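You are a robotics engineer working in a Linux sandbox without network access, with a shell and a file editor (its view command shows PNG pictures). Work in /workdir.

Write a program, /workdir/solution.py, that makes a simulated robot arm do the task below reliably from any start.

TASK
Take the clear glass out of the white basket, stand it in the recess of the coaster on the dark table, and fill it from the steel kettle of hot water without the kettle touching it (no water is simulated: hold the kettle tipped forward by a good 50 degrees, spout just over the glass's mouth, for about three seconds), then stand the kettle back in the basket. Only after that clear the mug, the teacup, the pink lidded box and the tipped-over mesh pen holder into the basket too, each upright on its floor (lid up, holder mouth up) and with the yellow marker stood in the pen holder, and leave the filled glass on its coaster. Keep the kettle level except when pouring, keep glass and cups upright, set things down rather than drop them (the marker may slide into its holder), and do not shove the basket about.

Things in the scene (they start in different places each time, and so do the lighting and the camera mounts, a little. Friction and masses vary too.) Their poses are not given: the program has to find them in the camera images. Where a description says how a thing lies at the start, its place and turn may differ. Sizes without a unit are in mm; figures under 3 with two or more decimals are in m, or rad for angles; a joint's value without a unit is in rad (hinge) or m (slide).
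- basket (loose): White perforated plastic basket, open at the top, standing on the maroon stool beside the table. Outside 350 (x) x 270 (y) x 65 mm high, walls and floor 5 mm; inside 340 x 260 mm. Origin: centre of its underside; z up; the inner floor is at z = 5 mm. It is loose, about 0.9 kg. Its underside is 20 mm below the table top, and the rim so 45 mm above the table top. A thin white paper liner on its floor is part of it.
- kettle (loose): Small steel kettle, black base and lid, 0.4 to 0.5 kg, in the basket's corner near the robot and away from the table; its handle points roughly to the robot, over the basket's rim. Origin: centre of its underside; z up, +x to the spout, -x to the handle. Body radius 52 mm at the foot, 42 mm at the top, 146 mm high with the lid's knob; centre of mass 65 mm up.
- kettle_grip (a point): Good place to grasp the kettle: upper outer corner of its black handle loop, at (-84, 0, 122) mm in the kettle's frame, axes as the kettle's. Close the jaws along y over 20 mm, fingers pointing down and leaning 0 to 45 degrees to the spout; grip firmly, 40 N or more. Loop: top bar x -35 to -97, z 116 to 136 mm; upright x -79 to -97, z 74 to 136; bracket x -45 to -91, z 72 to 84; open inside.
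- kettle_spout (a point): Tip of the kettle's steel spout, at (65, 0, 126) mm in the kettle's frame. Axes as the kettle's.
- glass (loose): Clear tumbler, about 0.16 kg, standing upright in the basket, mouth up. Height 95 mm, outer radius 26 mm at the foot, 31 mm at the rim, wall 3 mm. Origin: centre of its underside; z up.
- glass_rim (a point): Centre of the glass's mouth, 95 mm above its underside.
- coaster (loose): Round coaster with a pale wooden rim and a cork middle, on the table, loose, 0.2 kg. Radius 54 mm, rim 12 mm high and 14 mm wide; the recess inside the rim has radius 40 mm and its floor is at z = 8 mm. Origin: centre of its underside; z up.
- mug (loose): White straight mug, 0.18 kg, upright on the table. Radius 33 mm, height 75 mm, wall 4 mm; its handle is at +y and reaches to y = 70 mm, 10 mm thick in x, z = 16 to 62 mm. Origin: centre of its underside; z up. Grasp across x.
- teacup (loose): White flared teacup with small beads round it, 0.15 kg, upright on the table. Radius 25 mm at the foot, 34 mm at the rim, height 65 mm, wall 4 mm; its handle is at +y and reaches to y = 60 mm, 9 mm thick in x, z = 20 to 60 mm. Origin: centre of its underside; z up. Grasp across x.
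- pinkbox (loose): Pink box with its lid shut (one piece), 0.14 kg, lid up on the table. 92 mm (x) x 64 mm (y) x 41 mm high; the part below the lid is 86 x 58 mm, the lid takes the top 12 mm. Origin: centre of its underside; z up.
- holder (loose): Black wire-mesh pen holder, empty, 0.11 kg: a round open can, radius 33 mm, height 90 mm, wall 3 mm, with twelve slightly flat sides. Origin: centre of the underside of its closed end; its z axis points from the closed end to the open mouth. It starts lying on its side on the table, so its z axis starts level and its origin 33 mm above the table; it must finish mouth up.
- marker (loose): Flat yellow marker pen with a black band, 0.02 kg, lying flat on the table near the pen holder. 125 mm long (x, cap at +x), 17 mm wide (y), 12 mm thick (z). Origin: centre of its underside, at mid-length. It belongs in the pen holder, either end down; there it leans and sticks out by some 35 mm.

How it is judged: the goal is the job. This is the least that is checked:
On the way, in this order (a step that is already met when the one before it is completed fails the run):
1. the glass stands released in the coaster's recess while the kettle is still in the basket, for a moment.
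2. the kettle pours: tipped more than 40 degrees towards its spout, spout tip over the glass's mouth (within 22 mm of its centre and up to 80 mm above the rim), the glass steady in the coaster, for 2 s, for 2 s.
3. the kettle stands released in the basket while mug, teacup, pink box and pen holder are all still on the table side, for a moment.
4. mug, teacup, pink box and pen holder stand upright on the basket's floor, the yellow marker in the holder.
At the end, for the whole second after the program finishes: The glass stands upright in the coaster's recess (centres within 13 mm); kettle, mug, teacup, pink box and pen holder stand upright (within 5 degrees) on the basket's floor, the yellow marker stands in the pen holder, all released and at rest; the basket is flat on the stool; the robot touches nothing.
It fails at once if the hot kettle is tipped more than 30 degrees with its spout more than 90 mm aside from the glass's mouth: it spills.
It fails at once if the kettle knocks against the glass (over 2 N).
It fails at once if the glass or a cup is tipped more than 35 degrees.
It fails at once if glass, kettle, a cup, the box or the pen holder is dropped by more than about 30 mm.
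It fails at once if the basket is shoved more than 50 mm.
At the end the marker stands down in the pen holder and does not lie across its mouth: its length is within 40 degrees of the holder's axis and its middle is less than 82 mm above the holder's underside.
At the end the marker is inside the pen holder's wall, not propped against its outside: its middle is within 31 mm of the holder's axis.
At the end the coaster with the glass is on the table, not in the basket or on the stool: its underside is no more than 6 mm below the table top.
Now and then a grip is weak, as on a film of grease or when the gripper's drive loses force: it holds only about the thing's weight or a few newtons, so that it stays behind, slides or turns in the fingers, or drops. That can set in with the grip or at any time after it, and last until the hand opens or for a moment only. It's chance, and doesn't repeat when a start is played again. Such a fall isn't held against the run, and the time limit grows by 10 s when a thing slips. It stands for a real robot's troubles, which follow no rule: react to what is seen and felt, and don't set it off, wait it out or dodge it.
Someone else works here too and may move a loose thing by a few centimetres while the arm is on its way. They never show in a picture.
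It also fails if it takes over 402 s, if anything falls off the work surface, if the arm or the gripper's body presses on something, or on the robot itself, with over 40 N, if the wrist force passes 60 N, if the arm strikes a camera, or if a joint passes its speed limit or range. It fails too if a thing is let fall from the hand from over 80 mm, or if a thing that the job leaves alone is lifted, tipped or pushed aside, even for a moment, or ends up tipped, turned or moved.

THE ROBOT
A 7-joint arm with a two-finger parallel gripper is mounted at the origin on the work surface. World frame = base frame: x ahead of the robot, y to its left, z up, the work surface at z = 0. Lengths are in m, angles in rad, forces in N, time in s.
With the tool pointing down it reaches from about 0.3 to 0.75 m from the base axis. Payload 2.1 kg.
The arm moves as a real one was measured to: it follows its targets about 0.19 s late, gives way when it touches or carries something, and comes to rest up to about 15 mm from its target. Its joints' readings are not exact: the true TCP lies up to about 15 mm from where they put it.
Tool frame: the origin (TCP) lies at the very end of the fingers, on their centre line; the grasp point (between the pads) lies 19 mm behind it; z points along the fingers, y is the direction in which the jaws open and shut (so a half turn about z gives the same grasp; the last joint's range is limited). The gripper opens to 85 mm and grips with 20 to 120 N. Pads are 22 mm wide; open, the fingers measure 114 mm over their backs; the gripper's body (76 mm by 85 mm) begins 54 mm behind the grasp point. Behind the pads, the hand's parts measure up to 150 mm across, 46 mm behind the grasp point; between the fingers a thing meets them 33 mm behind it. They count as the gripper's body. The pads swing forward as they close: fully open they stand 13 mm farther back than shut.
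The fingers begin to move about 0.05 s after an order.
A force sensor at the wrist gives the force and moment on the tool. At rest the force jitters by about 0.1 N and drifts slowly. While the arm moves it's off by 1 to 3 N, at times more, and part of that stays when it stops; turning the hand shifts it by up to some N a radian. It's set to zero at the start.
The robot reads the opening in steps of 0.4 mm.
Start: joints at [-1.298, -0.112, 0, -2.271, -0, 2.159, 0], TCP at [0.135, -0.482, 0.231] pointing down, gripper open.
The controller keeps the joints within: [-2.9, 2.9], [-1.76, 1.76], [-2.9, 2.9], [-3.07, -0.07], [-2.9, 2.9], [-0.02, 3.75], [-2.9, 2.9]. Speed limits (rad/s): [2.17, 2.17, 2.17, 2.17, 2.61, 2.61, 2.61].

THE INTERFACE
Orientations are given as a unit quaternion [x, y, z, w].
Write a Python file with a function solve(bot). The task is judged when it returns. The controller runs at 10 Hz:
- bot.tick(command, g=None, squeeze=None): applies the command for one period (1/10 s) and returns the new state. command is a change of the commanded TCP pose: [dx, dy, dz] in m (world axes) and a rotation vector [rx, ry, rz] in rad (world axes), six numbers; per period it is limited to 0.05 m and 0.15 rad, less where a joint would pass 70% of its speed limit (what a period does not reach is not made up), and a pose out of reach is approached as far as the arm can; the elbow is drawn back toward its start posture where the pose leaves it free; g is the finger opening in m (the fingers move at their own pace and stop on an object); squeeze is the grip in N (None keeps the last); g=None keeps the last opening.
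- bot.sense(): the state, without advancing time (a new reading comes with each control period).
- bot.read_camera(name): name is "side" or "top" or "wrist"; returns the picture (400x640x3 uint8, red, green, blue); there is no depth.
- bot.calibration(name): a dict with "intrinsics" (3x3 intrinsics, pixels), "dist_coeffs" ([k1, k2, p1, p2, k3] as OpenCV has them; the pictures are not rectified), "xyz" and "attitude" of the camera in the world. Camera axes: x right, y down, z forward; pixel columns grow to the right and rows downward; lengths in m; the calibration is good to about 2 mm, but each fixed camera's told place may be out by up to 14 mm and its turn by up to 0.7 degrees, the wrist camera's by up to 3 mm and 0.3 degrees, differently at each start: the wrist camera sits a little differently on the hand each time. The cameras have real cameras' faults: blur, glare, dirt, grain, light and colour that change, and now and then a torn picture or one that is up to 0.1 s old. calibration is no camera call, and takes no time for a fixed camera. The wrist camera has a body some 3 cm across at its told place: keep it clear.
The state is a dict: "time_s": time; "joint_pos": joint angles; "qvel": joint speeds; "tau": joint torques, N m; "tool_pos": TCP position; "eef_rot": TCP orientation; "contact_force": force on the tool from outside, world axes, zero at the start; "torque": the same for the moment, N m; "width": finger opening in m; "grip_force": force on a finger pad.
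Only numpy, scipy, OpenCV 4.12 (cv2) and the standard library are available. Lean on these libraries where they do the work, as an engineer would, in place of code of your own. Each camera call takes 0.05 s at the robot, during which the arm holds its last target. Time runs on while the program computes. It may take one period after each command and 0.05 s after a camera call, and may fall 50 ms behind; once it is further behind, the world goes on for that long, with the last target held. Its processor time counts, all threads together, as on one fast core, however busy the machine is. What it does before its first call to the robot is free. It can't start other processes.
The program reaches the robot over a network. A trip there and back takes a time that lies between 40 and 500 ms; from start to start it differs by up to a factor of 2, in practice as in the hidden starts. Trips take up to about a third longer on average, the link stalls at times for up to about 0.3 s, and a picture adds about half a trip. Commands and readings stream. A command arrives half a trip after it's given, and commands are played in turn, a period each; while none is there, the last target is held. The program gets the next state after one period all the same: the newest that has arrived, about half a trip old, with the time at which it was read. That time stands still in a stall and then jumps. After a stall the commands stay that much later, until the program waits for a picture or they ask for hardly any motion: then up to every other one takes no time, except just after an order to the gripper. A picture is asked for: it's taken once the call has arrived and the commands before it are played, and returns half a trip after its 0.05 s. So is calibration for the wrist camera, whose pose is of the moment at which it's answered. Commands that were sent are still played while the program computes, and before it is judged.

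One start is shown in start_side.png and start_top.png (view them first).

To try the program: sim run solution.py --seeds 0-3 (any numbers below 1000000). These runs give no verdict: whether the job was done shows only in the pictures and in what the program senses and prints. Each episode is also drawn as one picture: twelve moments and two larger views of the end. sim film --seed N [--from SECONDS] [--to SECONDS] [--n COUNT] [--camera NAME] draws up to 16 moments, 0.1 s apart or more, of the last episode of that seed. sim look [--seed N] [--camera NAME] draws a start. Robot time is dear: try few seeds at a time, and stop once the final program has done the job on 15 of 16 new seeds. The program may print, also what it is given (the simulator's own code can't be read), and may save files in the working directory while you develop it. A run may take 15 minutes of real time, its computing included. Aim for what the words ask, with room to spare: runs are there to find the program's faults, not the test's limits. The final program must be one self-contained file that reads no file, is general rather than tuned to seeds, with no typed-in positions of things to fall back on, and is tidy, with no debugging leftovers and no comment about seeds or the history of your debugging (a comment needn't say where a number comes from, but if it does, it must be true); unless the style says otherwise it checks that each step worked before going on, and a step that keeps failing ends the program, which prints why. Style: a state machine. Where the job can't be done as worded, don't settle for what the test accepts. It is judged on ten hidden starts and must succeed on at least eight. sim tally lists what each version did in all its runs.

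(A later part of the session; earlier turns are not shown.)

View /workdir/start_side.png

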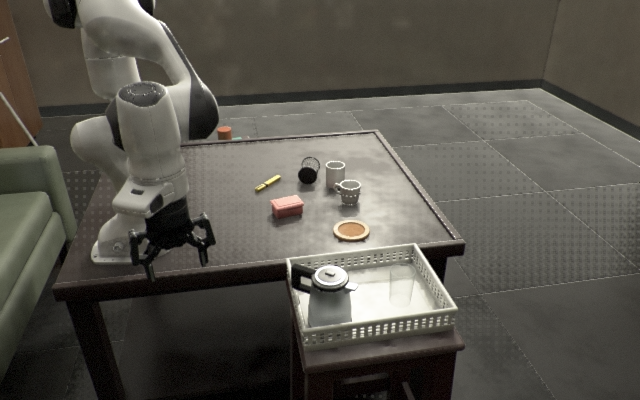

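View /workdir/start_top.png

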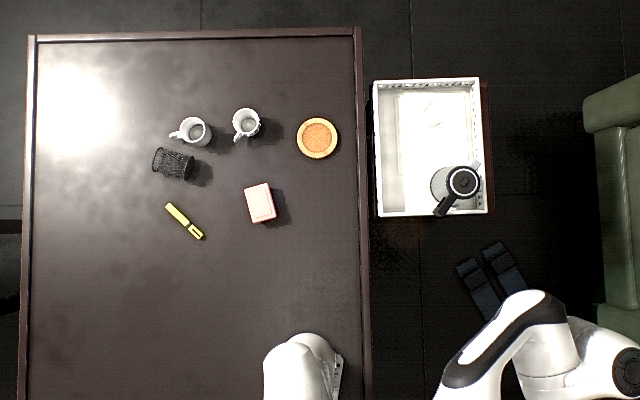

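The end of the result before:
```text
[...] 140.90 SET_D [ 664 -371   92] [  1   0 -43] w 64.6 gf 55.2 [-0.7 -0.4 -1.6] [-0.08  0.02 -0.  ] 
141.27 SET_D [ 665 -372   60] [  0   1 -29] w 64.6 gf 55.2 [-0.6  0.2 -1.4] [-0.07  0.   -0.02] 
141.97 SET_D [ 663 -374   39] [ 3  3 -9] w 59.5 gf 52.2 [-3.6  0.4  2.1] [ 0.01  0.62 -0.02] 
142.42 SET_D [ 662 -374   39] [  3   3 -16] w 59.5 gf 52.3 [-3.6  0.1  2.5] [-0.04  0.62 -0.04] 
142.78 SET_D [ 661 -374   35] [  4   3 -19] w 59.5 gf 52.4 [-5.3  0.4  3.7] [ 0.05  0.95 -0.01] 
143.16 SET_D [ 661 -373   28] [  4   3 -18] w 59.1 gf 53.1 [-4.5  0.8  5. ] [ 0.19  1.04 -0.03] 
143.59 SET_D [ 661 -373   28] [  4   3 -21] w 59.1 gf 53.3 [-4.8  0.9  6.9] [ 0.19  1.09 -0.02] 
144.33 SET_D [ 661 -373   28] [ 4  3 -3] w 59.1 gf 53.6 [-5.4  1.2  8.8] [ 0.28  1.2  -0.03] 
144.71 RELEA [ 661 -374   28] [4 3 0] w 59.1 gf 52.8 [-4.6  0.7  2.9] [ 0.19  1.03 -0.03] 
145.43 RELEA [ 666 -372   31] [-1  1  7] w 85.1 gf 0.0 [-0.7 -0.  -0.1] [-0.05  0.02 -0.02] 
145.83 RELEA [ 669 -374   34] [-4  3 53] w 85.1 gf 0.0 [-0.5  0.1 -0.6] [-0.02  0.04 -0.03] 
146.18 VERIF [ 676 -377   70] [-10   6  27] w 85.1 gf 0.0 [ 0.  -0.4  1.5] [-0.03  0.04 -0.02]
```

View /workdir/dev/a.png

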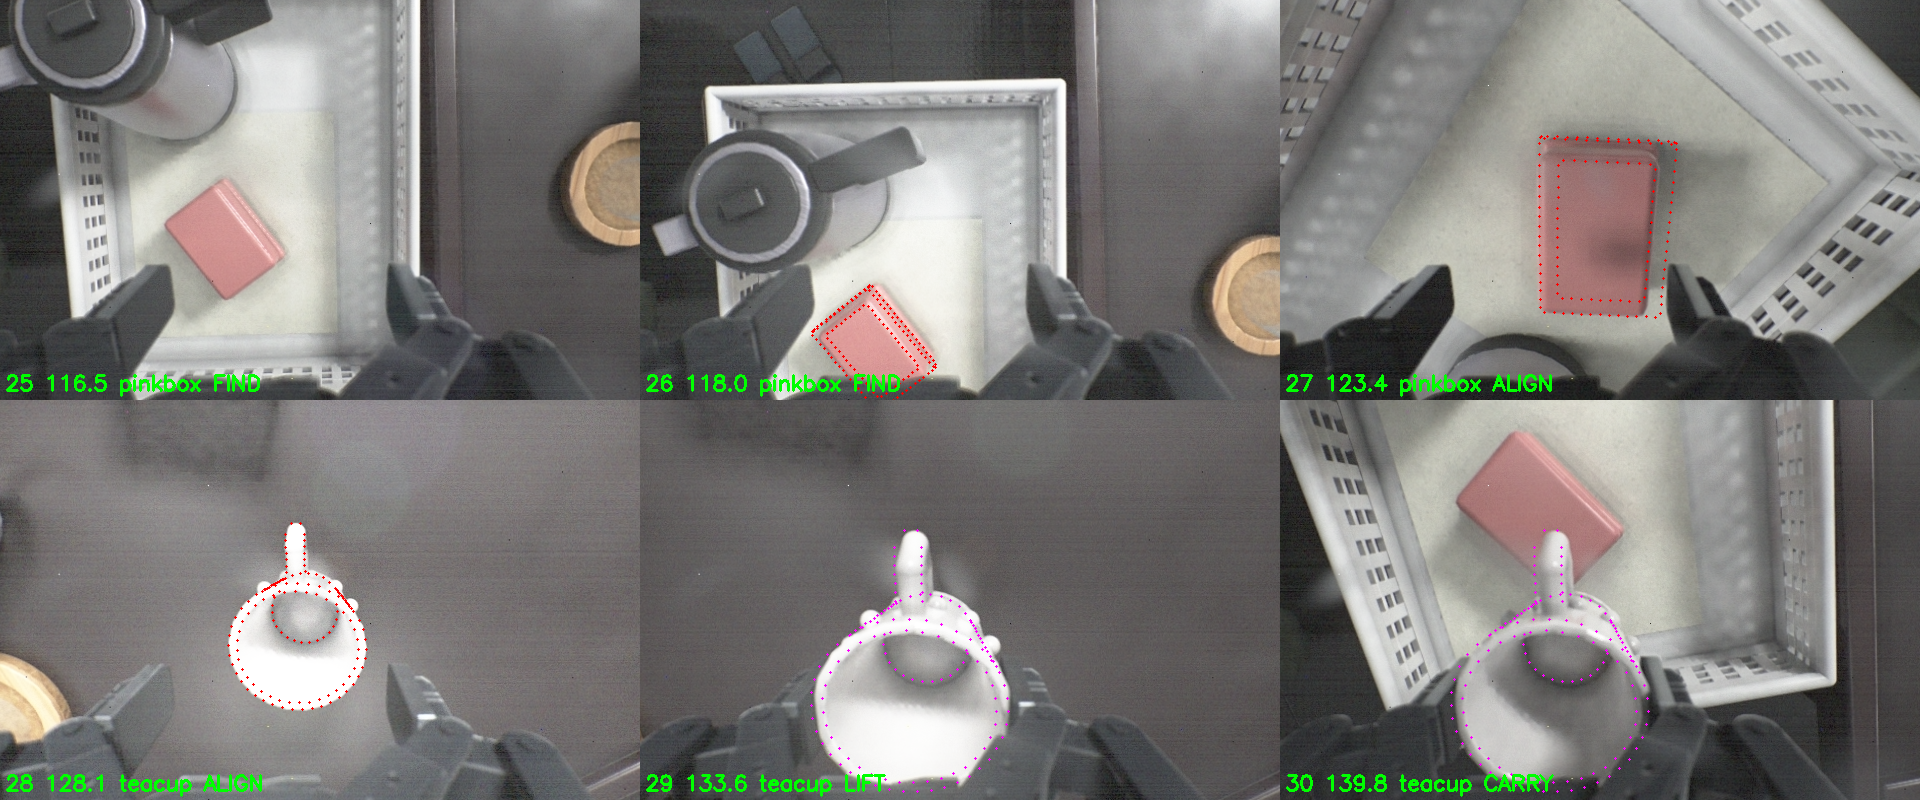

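```bash
cd /workdir; cat dev/task.py
```

```bash
cd /workdir; cat dev/robot.py
```

```bash
cd /workdir; cat dev/vision.py; cat dev/hook.py; cat dev/inject.py; cat dev/t8.py
```

```text


# ---------------------------------------------------------------------------- planning

@dataclass
class Handling:
    width: float        # opening of the fingers on the thing
    squeeze: float
    weight: float
    depth: float = 0.0  # the TCP's height above the thing's origin in a grasp from above
    slot: tuple = None  # preferred place in the basket's frame


HANDLING = {
    "glass": Handling(0.062, 50, 1.6, 0.059),
    "kettle": Handling(0.020, 120, 4.5, slot=(-0.098, -0.058)),
    "mug": Handling(0.066, 50, 1.8, 0.040, (0.025, -0.068)),
    "teacup": Handling(0.068, 50, 1.5, 0.030, (0.115, -0.020)),
    "pinkbox": Handling(0.064, 50, 1.4, 0.010, (0.040, 0.055)),
    "holder": Handling(0.066, 50, 1.1, 0.010, (-0.085, 0.068)),
    "marker": Handling(0.017, 50, 0.2, 0.002),
}
MARKER_OPENING = 0.045
KETTLE_GRIP = np.array([-0.083, 0, 0.118])
KETTLE_SPOUT = np.array([0.065, 0, 0.126])
KETTLE_LEAN = np.radians(9)
GRASP_POINT = 0.019      # behind the TCP
GLASS_HEIGHT = 0.095
# The pour: tilt in degrees, and the spout's place before and above the middle of the mouth.
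POUR_PATH = np.array([(0, 0.075, 0.075), (20, 0.038, 0.070), (35, 0.008, 0.058),
                      (45, 0.0, 0.047), (56, 0.0, 0.036)])
POUR_TIME = 2.4          # at full tilt; the last degrees in and out add about a second
HEADROOM = 0.025         # kept under whatever is moved across


@dataclass
class Grasp:
    tool: Pose
    opening: float = OPEN
    relay: bool = False     # only fit to lay the thing down where it can be grasped properly


def reachable(*tools):
    return all(joints_for(tool) is not None for tool in tools)


def awkwardness(tool):
    return abs(tool_angles(tool)[0] - bearing(tool.p))


def grasp_options(name, thing):
    """(penalty, grasp) for the ways to take hold of a thing."""
    def tool(point, yaw, lean=0.0, beyond=0.0):
        R = pointing(yaw, lean)
        return Pose(point + beyond * R[:, 2], R)

    top = thing.p + HANDLING[name].depth * UP
    both = (0, np.pi)
    if name == "kettle":
        return [(0, Grasp(tool(thing.at(KETTLE_GRIP), thing.yaw, KETTLE_LEAN, GRASP_POINT), 0.06))]
    if name == "pinkbox":
        return [(0, Grasp(tool(top, thing.yaw + flip))) for flip in both]
    if name in CUPS:
        return [(0.3 * abs(off), Grasp(tool(top, thing.yaw + np.pi / 2 + flip + off)))
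                for flip in both for off in np.radians([0, -20, 20, -40, 40])]
    leans = np.radians([45, 40, 35])
    if name == "marker":
        options = [(leans[0] - lean, Grasp(
            tool(thing.p + 0.032 * along(yaw) + (0.002 + 0.011 * np.sin(lean)) * UP, yaw, -lean),
            MARKER_OPENING)) for yaw in thing.yaw + np.array(both) for lean in leans]
        return options + [(2, Grasp(tool(top, thing.yaw + flip), MARKER_OPENING, True)) for flip in both]
    if name == "holder" and is_lying(thing):
        yaw = bearing(thing.R[:, 2])
        options = [(leans[0] - lean, Grasp(tool(thing.at([0, 0, 0.028]), yaw, -lean, 0.016)))
                   for lean in leans]
        return options + [(2, Grasp(tool(thing.p, yaw + flip, 0, 0.018), relay=True)) for flip in both]
    return [(0, Grasp(tool(top, bearing(thing.p) + off))) for off in np.radians(np.arange(-90, 91, 15))]


def plan_grasp(scene, name, keep=None):
    """The best grasp and its cost; one like keep is preferred."""
    space = Space(scene.others(name))
    ranked = []
    for penalty, grasp in grasp_options(name, scene.things[name]):
        room = space.room(hand_hull(grasp.opening), way_down(grasp.tool), 0.018)
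        cost = penalty + 0.15 * awkwardness(grasp.tool) + 60 * (0.018 - room) + 3 * (room < 0.006)
        if keep and np.linalg.norm(keep.tool.gap(grasp.tool)[3:]) < 0.13:
            cost -= 0.2
        ranked.append((cost, grasp))
    for cost, grasp in sorted(ranked, key=first):
        if reachable(grasp.tool, hover_for(scene, name, grasp)):
            return cost, grasp
    raise Trouble(f"the {name} is out of reach")


def hover_for(scene, name, grasp):
    """The tool pose above a grasp from which the thing is last looked at."""
    top = scene.things[name].at(HULLS[name])[:, 2].max()
    return grasp.tool.at_height(max(top + (0.05 if name == "kettle" else 0.025), grasp.tool.p[2] + 0.05))


def plan_place(scene, name, held, options, keep, reserved=()):
    """Picks, from (penalty, pose of the thing), one with room for the thing and the hand; one
    like keep is preferred."""
    if keep:
        options = [(penalty - 0.25 * (flat_distance(place.p, keep.p) < 0.01
                                      and np.trace(place.R @ keep.R.T) > 2.98), place)
                   for penalty, place in options]
    space = Space(scene.things)
    taken = Space({**dict(reserved), **scene.things})
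    hand = hand_hull(MARKER_OPENING if name in ("marker", "kettle") else OPEN)
    best = (np.inf, None)
    for penalty, place in sorted(options, key=first):
        if penalty > best[0]:
            break
        tool = place * held.inv()
        cost = penalty + 60 * (0.018 - taken.room(HULLS[name], [place], 0.018))
        if cost < best[0]:
            cost += 60 * (0.018 - space.room(hand, way_down(tool), 0.018))
        if cost < best[0] and reachable(tool, tool.shifted(0.11 * UP)):
            best = (cost, place)
    if best[1] is None:
        raise Trouble(f"no place for the {name} is within reach")
    return best[1]


def plan_route(scene, hull, start, goal, detours):
    """Height and bend of the way across. A detour is made if it lets the load stay lower."""
    space = Space(scene.things, aside=0.5)
    length = flat_distance(start.p, goal.p)
    shares = np.linspace(0, 1, 6 + int(length / 0.04))
    inward = -along(bearing(start.p + goal.p))
    best = (0.4, 0.4, np.zeros(3))
    for offset in (0, 0.07, 0.13, 0.19) if detours and length > 0.2 else (0,):
        middle = between(start, goal, [0.5], offset * inward)[0].at_height(0.12)
        if offset and (np.linalg.norm(middle.p[:2]) < 0.37 or not reachable(middle)):
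            break
        for height in np.arange(min(start.p[2], goal.p[2]), best[0] - 0.15 * offset, 0.01):
            ends = [pose.at_height(max(pose.p[2], height)) for pose in (start, goal)]
            if all(pose.at(hull)[:, 2].min() > HEADROOM and space.room(hull, [pose], HEADROOM) == HEADROOM
                   for pose in between(*ends, shares, offset * inward)):
                best = (height + 0.15 * offset, height, offset * inward)
                break
    return best[1:]


def upright(name, held):
    """The turn of the held thing that has it as it is to stand, with the tool's yaw zero."""
    axis = held.R[:, 0] * np.sign(held.R[2, 0]) * -1 if name == "marker" else held.R[:, 2]
    lean = np.arctan2(axis[0], -axis[2])
    return Rotation.align_vectors([UP], [pointing(0, lean) @ axis])[0].as_matrix() \
        @ pointing(0, lean) @ held.R


def slot_pose(scene, name):
    return scene.resting(name, scene.things["basket"] * Pose((*HANDLING[name].slot, 0)))


def basket_options(scene, name, held):
    """Places round the thing's slot."""
    slot, stood = slot_pose(scene, name), upright(name, held)
    basket = scene.things["basket"]
    offsets = np.array(spread(*[(0, -0.012, 0.012, -0.03, 0.03, -0.06, 0.06, -0.1, 0.1)] * 2, [0]))
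    points = slot.p + offsets @ basket.R.T
    yaws = basket.yaw + np.radians({"kettle": [-20, -35, -50, -70, -90, -110, 10, 30], "pinkbox": [0, -90]}.get(
        name, np.arange(-110, 51, 20)))
    turns = [turn("z", yaw) @ stood for yaw in yaws]
    return [(8 * flat_distance(point, slot.p) + 0.1 * abs(yaw - bearing(point)), Pose(point, R))
            for point in points[scene.in_basket(points, 0.045) & scene.vacant(name, points)]
            for yaw, R in zip(yaws, turns)]


def coaster_options(scene, held):
    point, stood = scene.things["coaster"].at_height(RECESS).p, upright("glass", held)
    return [(0.2 * abs(off), Pose(point, turn("z", bearing(point) + off) @ stood))
            for off in np.radians(np.arange(-90, 91, 15))]


def table_options(scene, name, held):
    """Places near the robot at which a lying thing points so that it can be grasped at a lean."""
    level = pointing(0) @ held.R
    axis = level[:, 2] if name == "holder" else level[:, 0]
    options = []
    for azimuth, radius, off in spread((0.3, 0.5, 0.1, 0.7), (0.46, 0.5), (0.7, 0.35, 1.05, -0.7)):
        R = turn("z", azimuth + off - bearing(axis)) @ level
        place = scene.resting(name, Pose(radius * along(azimuth), R))
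        grasp = grasp_options(name, place)[0][1]
        room = Space(scene.things).room(hand_hull(grasp.opening), [grasp.tool])
        options.append((0.01 * len(options) + 60 * (0.025 - room), place))
    return options


def marker_options(scene, held):
    """Poses of the marker standing in the middle of the holder, just off its floor."""
    stood, holder = upright("marker", held), scene.things["holder"]
    turns = [turn("z", bearing(holder.p) + off) for off in np.radians(np.arange(-90, 91, 15))]
    return [(0.1 * abs(rotvec(R)[2] - bearing(holder.p)),
             Pose(holder.p + 0.034 * UP - R @ stood @ [0, 0, 0.006], R @ stood)) for R in turns]


class Grip:
    """How a thing sits in the hand, in the tool's frame, and how it could slip from there."""

    def __init__(self, name, tool, thing, width):
        held = tool.inv() * thing
        self.first = held.shifted([0, -held.at(KETTLE_GRIP if name == "kettle" else np.zeros(3))[1], 0])
        self.pose, self.width = self.first, width
        self.shape = SHAPES["held kettle" if name == "kettle" else name]
        hangs = name in ("glass", *CUPS, "pinkbox")
        self.pivot = np.array([0, 0, -0.03 if hangs else -0.018])
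        # The turn about the jaws' axis that would hang its middle under the fingers.
        lever, down = held.at(HULLS[name].mean(0)) - self.pivot, -tool.R[2]
        self.swing = wrap(np.arctan2(down[0], down[2]) - np.arctan2(lever[0], lever[2]))
        if hangs or np.linalg.norm(lever) < 0.025:
            self.swing = 0.0

    def slipped(self, angle, slide):
        turned = Pose(self.pivot, turn("y", angle)) * Pose(-self.pivot) * self.first
        return turned.shifted(slide)

    def measure(self, view, tool):
        """Updates the pose from a picture. Returns how far the thing has slid and turned since
        it was grasped, or None if it can't be made out."""
        def fit(start):
            x, y, z = tool.R.T
            freedom = [np.r_[0.002 * axis, 0, 0, 0] for axis in (x, y, z)]
            freedom.append(0.025 * np.r_[np.cross(y, start.p - tool.at(self.pivot)), y])
            return refine(self.shape, [view], start, freedom)

        angles = np.arange(min(0, self.swing) - 0.1, max(0, self.swing) + 0.11, 0.03)
        slides = np.outer(np.arange(0, 0.034, 0.003), -tool.R[2])
        guesses = [tool * self.slipped(angle, slide) for angle in angles for slide in slides]
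        R, p = np.array([guess.R for guess in guesses]), np.array([guess.p for guess in guesses])
        values = np.max([score(self.shape, [view], R, p + tool.R @ shift, 3)
                         for shift in spread((-0.002, 0.002), (-0.002, 0.002), [0])], 0)
        grid = values.reshape(len(angles), -1)
        peaks = np.flatnonzero(grid == ndimage.maximum_filter(grid, 3))
        starts = [guesses[i] for i in peaks[np.argsort(-values[peaks])][:3]]
        starts += [tool * self.slipped(np.sign(self.swing) * angle, 0) for angle in (0.08, 0.16)]
        other = max(map(fit, starts), key=first)
        value, seen = fit(tool * self.pose)
        if other[0] > max(value + 0.1, 0.4):
            value, seen = other
        if value < 0.3:
            return None
        seen = tool.inv() * seen
        if max(np.divide(self.distance(self.pose, seen), (0.006, 0.07))) > 1:
            self.pose = seen
        return self.distance(self.first, seen)

    def distance(self, a, b):
        return (np.linalg.norm(b.at(a.inv().at(self.pivot)) - self.pivot),
                np.linalg.norm(a.gap(b)[3:]))


def pour_poses(mouth, heading, lift, tilts):
    """Poses of the kettle along the pour."""
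    poses = []
    for tilt in tilts:
        back, up = (np.interp(tilt, POUR_PATH[:, 0], POUR_PATH[:, i]) for i in (1, 2))
        up += lift * np.interp(tilt, (0, POUR_PATH[-1, 0]), (1, 0.25))
        R = turn("z", heading) @ turn("y", np.radians(tilt))
        poses.append(Pose(mouth - back * along(heading) + up * UP - R @ KETTLE_SPOUT, R))
    return poses


def plan_pour(scene, held):
    """Heading and extra height at which the kettle keeps clear of the other things."""
    mouth = scene.things["glass"].p + GLASS_HEIGHT * UP
    space = Space(scene.others("glass", "coaster"))
    ranked = []
    for off, lift in itertools.product(np.radians(np.arange(-45, 61, 15)), (0, 0.02, 0.045)):
        heading = bearing(mouth) + off
        room = space.room(HULLS["kettle"], pour_poses(mouth, heading, lift, (0, 20, 40, 56)))
        ranked.append((0.3 * abs(off) + 8 * lift + 80 * (0.025 - room), (heading, lift)))
    for _, plan in sorted(ranked, key=first):
        if reachable(*[pose * held.inv() for pose in pour_poses(mouth, *plan, (0, 56))]):
            return plan
    raise Trouble("the glass is out of reach for pouring")


# ---------------------------------------------------------------------------- the task

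class State(Enum):
    SURVEY = auto()
    CHOOSE = auto()
    FIND = auto()
    INSPECT = auto()
    ALIGN = auto()
    GRASP = auto()
    LIFT = auto()
    AIM = auto()
    POUR = auto()
    CARRY = auto()
    SET_DOWN = auto()
    RELEASE = auto()
    VERIFY = auto()
    RECOVER = auto()
    REVIEW = auto()
    DONE = auto()


class Task:
    """The state machine. Each state is a method that returns the next state or raises Trouble."""

    TRIES = 6
    STAGES = (("glass",), ("kettle",), ("mug", "teacup", "pinkbox"), ("holder",), ("marker",))

    def __init__(self, bot):
        self.arm, self.scene = Arm(bot), Scene()
        self.done, self.reviewed, self.poured = set(), set(), False
        self.side_error = None  # where the side camera has the coaster, less where it is
        self.side_alarm = False
        self.failures = Counter()
        self.trouble = None     # what last went wrong, and in which state
        self.name = None        # the thing being dealt with
        self.plan = None        # its grasp
        self.grip = None        # set while it is in the hand
        self.origin = None      # the pose from which it was taken
        self.place = None       # the pose in which it is to be set down
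        self.pour_path = None   # tool poses from level to fully tipped

    def run(self):
        state = State.SURVEY
        while state is not State.DONE:
            try:
                state = getattr(self, state.name.lower())()
            except Trouble as trouble:
                subject = self.name or "survey"
                self.failures[subject] += 1
                self.say(f"{subject}, {state.name}: {trouble}")
< truncated lines 332-386 >
... the hand

    @property
    def held(self):
        return self.grip and self.grip.pose

    def has_left(self):
        return abs(self.arm.width - self.grip.width) > 0.006

    def watch_grip(self):
        if self.has_left():
            raise Slip("it has left the fingers")

    def is_weak(self):
        return self.arm.state["grip_force"] < 0.6 * HANDLING[self.name].squeeze

    def check_squeeze(self):
        if self.is_weak():
            raise Slip(f"the grip is weak, {self.arm.state['grip_force']:.0f} N")

    def held_hull(self):
        return (self.arm.pose * self.held).at(HULLS[self.name])

    def see_held(self, view):
        return self.grip.measure(view, self.arm.pose)

    def let_go(self, rise=0.07):
        """Opens the hand where it is, and lifts it clear."""
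        arm = self.arm
        arm.watch, arm.load, self.grip = None, 0.0, None
        arm.grip(self.plan.opening)
        arm.move(within_reach(arm.goal.shifted(rise * UP)), speed=0.15)
        arm.step(g=OPEN)

    def pour_pending(self):
        return self.name == "kettle" and not self.poured

    # ---- states

    def survey(self):
        scene = self.scene
        scene.things.clear()
        views = self.table_views()
        for name in ("coaster", "pinkbox", "marker"):
            if not scene.find(name, views, TABLE_AREA):
                raise Trouble(f"can't find the {name}")
        if not scene.find_cups(views):
            raise Trouble("can't find the cups")
        if not scene.find("holder", views, TABLE_AREA):
            raise Trouble("can't find the holder")
        view = self.view_from(self.viewpoint(STOOL_VIEWPOINT))
        if not scene.find_basket(view):
            raise Trouble("can't find the basket")
        if not scene.find("kettle", [view], scene.basket_area(), inside=True):
            raise Trouble("can't find the kettle")
        self.name = "glass"
        return State.FIND

    def choose(self):
        for stage in self.STAGES:
            names = [name for name in stage if name not in self.done]
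            if names:
                self.name, self.plan = names[0], None
                if len(names) > 1:
                    self.name = min(names, key=lambda name: plan_grasp(self.scene, name)[0])
                return State.INSPECT
        return State.REVIEW

    def find(self):
        """Searches for the thing round its last place, then on the whole table and in the basket."""
        scene, name = self.scene, self.name
        likely = name not in scene.things or scene.in_basket(scene.things[name].p, -0.03)
        if not likely:
            last = scene.things[name]
            view = self.view_from(self.viewpoint(Pose(last.p, pointing(bearing(last.p))).at_height(0.2)))
            if scene.find(name, [view], (last, 0.09)):
                return State.INSPECT
        for inside in (likely, not likely):
            if not inside:
                views = self.table_views()
            elif name == "glass":
                views = [self.basket_view()]
            else:
                views = [self.basket_view(), self.basket_view(-0.04)]
            scene.refresh(views[0], skip=[name])
            if name == "marker" and inside and any(map(scene.sees_marker_in_holder, views)):
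                scene.things.pop(name, None)
                return self.tick_off()
            if scene.find(name, views, scene.basket_area() if inside else TABLE_AREA, inside):
                return State.INSPECT
        raise Lost("can't find it standing anywhere")

    def inspect(self):
        """A lying holder is looked at from beyond one end, to see which is the mouth."""
        scene = self.scene
        thing = scene.things[self.name]
        if self.name != "holder" or not is_lying(thing):
            return State.ALIGN
        yaw = bearing(thing.p) + wrap(bearing(thing.R[:, 2]) - bearing(thing.p), np.pi)
        tool = Pose(thing.p - 0.07 * along(yaw), pointing(yaw, 0.2))
        view = self.view_from(self.viewpoint(tool.at_height(0.16 if scene.in_basket(thing.p) else 0.11)))
        if not scene.track("holder", view, thorough=True):
            raise Lost("it isn't where it was")
        if not scene.orient_holder(view):
            raise Trouble("can't tell its ends apart")
        return State.ALIGN

    def align(self):
        """Hovers over the thing until a picture confirms that it is where it was expected."""
        scene, name = self.scene, self.name
        _, self.plan = plan_grasp(scene, name)
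        for _ in range(5):
            view = self.view_from(hover_for(scene, name, self.plan))
            if not scene.track(name, view, thorough=True):
                raise Lost("it isn't where it was")
            scene.refresh(view, skip=[name])
            if scene.in_place(name) and not self.pour_pending():
                return self.tick_off()
            before, (_, self.plan) = self.plan, plan_grasp(scene, name, keep=self.plan)
            change = before.tool.gap(self.plan.tool)
            if np.linalg.norm(change[:3]) < 0.01 and np.linalg.norm(change[3:]) < 0.15:
                return State.GRASP
        raise Trouble("its place won't settle")

    def grasp(self):
        arm, name, handling = self.arm, self.name, HANDLING[self.name]
        tool = self.plan.tool
        arm.step(g=self.plan.opening)
        arm.correct()
        arm.move(tool.at_height(arm.goal.p[2]))
        if name == "marker":
            arm.descend(tool.shifted(0.014 * UP))
            arm.centre(0.003)
            if not arm.touch_down(0.035):
                raise Trouble("felt nothing under the fingers")
            if arm.pose.p[2] > tool.p[2] + 0.006:
                raise Trouble("the fingers met something beside it")
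            arm.move(arm.goal.shifted(0.003 * UP))
        else:
            arm.descend(tool.shifted(0.032 * UP))
            arm.centre()
            arm.descend(tool)
            arm.centre(0.0035, rounds=1)
        arm.grip(0.0, handling.squeeze)
        if abs(arm.width - handling.width) > 0.006:
            raise Trouble(f"the fingers closed to {arm.width * 1000:.0f} mm")
        self.check_squeeze()
        self.origin = self.scene.things.pop(name)
        self.grip = Grip(name, arm.pose, self.origin, arm.width)
        return State.LIFT

    def lift(self):
        """Lifts the thing a little and checks that it has come along."""
        arm = self.arm
        arm.watch, arm.load = self.watch_grip, HANDLING[self.name].weight
        arm.move(arm.goal.at_height(arm.pose.p[2] + 0.03), speed=0.08)
        shift = self.see_held(arm.look())
        self.check_squeeze()
        if shift and (shift[0] > 0.009 or shift[1] > 0.12):
            raise Slip(f"it slid {shift[0] * 1000:.0f} mm and turned {np.degrees(shift[1]):.0f} deg")
        return State.AIM if self.pour_pending() else State.CARRY

    def aim(self):
        """Looks at the glass with the kettle beside it, then brings the spout up to it. The
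        wrist camera can't see it from there, so the side camera checks that it has stayed."""
        arm, scene = self.arm, self.scene
        glass = scene.things["glass"].p
        heading = bearing(glass)
        beside = glass - 0.14 * along(heading + np.pi / 2) + 0.04 * along(heading)
        kettle = Pose(beside, turn("z", heading)).at_height(0.08)
        view = self.view_from(within_reach(kettle * self.held.inv()))
        shift = self.see_held(view)
        if self.is_weak() or (shift and (shift[0] > 0.012 or shift[1] > 0.15)):
            self.say("the kettle is slipping; putting it down to take a new grip")
            return State.CARRY
        coaster = scene.things["coaster"]
        if not scene.track("coaster", view, thorough=True):
            raise Trouble("can't see the coaster")
        if self.side_alarm and flat_distance(coaster.p, scene.things["coaster"].p) < 0.008:
            self.side_error = None
        scene.refresh(view, skip=["coaster"], cover=self.held_hull())
        scene.track("glass", view)
        mouth = scene.things["glass"].p + GLASS_HEIGHT * UP
        poses = pour_poses(mouth, *plan_pour(scene, self.held), POUR_PATH[-1, 0] * ease(30))
        self.pour_path = [pose * self.held.inv() for pose in poses]
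        self.travel(self.pour_path[0])
        arm.centre(0.005, rounds=1)
        if self.side_error is not None:
            offset = side_offset(arm.look_from_side(), scene.things["coaster"])
            self.side_alarm = offset is not None and flat_distance(offset, self.side_error) > 0.012
            if self.side_alarm:
                raise Trouble("the coaster seems to have been moved")
        return State.POUR

    def pour(self):
        arm = self.arm
        arm.follow(self.pour_path[1:], arm.sag_trim())
        start = arm.state["time_s"]
        arm.centre(0.005, rounds=1)
        self.see_held(arm.look())
        while arm.state["time_s"] < start + POUR_TIME:
            arm.step()
        kettle = arm.pose * self.held
        offset = kettle.at(KETTLE_SPOUT) - self.scene.things["glass"].p - GLASS_HEIGHT * UP
        aside = np.linalg.norm(offset[:2])
        self.poured = aside < 0.016 and offset[2] < 0.07 and kettle.tilt > np.radians(48)
        self.say(f"poured at {np.degrees(kettle.tilt):.0f} deg, spout {aside * 1000:.0f} mm aside "
                 f"and {offset[2] * 1000:.0f} mm above the mouth")
        arm.follow(self.pour_path[::-1], arm.sag_trim())
        self.see_held(arm.look())
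        if not self.poured:
            raise Trouble("the pour was off")
        return State.CARRY

    def destination(self, keep=None):
        scene, name, held = self.scene, self.name, self.held
        if self.plan.relay:
            return plan_place(scene, name, held, table_options(scene, name, held), keep)
        if name == "glass":
            return plan_place(scene.without("coaster"), name, held, coaster_options(scene, held), keep)
        if name == "marker":
            return plan_place(scene.without("holder"), name, held, marker_options(scene, held), keep)
        reserved = [(other, slot_pose(scene, other)) for other in ("pinkbox", "holder", *CUPS)
                    if other != name and other not in self.done]
        return plan_place(scene, name, held, basket_options(scene, name, held), keep, reserved)

    def carry(self):
        """Brings the thing over its place, and looks at both from there."""
        scene, name = self.scene, self.name
        target = None if self.plan.relay else {"glass": "coaster", "marker": "holder"}.get(name)
        self.place = self.destination()
        for attempt in range(4):
            tool = self.place * self.held.inv()
            above = 0.105 if target == "holder" else 0.085 if scene.in_basket(self.place.p) else 0.04
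            view = self.view_from(tool.shifted(above * UP))
            self.see_held(view)
            if not (target or attempt) and scene.in_basket(self.place.p) and scene.basket_in_doubt(view):
                view = self.view_from(within_reach(tool.shifted(0.22 * UP)))
                scene.track("basket", view)
                tool = self.arm.goal
            scene.refresh(view, skip=[target], cover=self.held_hull())
            if target and not scene.track(target, view, thorough=True):
                raise Trouble(f"can't see the {target}")
            self.place = self.destination(keep=self.place)
            change = tool.gap(self.place * self.held.inv())
            if np.linalg.norm(change[:3]) < 0.015 and np.linalg.norm(change[3:]) < 0.15:
                break
        return State.SET_DOWN

    def set_down(self):
        """A thing that has slid in the fingers lands early, by at most the pads' length."""
        arm = self.arm
        tool = self.place * self.held.inv()
        arm.correct()
        arm.move(tool.at_height(arm.goal.p[2]), speed=0.1, spin=0.5)
        if self.name == "marker" and not self.plan.relay:
            arm.centre(0.005, rounds=2)
            arm.lower(tool)
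        elif not arm.lower(tool.shifted(0.014 * UP)):
            arm.centre(0.003 if self.name == "glass" else 0.006)
            if not arm.touch_down(0.045):
                raise Trouble("felt nothing under it")
        if arm.pose.p[2] > tool.p[2] + 0.035:
            arm.back_off(0.03)
            raise Trouble("it has come down on something")
        return State.RELEASE

    def release(self):
        pose = self.arm.pose * self.held
        if self.name != "marker" or self.plan.relay:
            self.scene.things[self.name] = self.scene.resting(self.name, Pose(pose.p, self.place.R))
        self.let_go()
        return State.VERIFY

    def verify(self):
        scene, name = self.scene, self.name
        if self.plan.relay or self.pour_pending():
            return State.ALIGN
        view = self.arm.look()
        if name == "marker":
            if not scene.sees_marker_in_holder(view):
                raise Lost("can't see it in the holder")
        elif not scene.track(name, view):
            raise Lost("can't see it standing where it was put")
        elif not scene.in_place(name):
            raise Trouble("it stands off its place")
        return self.tick_off()

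    def tick_off(self):
        self.done.add(self.name)
        self.say(f"{self.name} is in place")
        if self.name == "glass":
            self.side_error = side_offset(self.arm.look_from_side(), self.scene.things["coaster"])
        return State.CHOOSE

    def recover(self):
        arm, scene, name = self.arm, self.scene, self.name
        trouble, state = self.trouble
        arm.watch = None
        last = self.held and arm.pose * self.held
        arm.settle()
        if not self.held:
            if state is State.GRASP:
                self.let_go()
            return State.FIND if isinstance(trouble, Lost) or name not in scene.things else State.INSPECT
        if state is State.LIFT:
            if not self.has_left():
                arm.touch_down(arm.goal.p[2] - self.plan.tool.p[2] + 0.006)
            scene.things[name] = self.origin
            self.let_go()
            return State.INSPECT
        if self.has_left():
            scene.things[name] = scene.resting(name, Pose(last.p, self.origin.R))
            self.let_go()
            return State.FIND
        arm.watch = self.watch_grip
        return State.AIM if self.pour_pending() else State.CARRY

    def review(self):
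        """A last look at the basket. What can't be made out from there is looked at closely."""
        scene = self.scene
        unsure = [name for name in ("kettle", "mug", "teacup", "pinkbox") if name not in self.reviewed]
        if unsure:
            view = self.view_from(STOOL_VIEWPOINT)
            self.reviewed.update(unsure)
            self.done -= {name for name in unsure if not (scene.track(name, view) and scene.in_place(name))}
            return State.CHOOSE
        self.travel(STOOL_VIEWPOINT)
        return State.DONE


def solve(bot):
    Task(bot).run()
```

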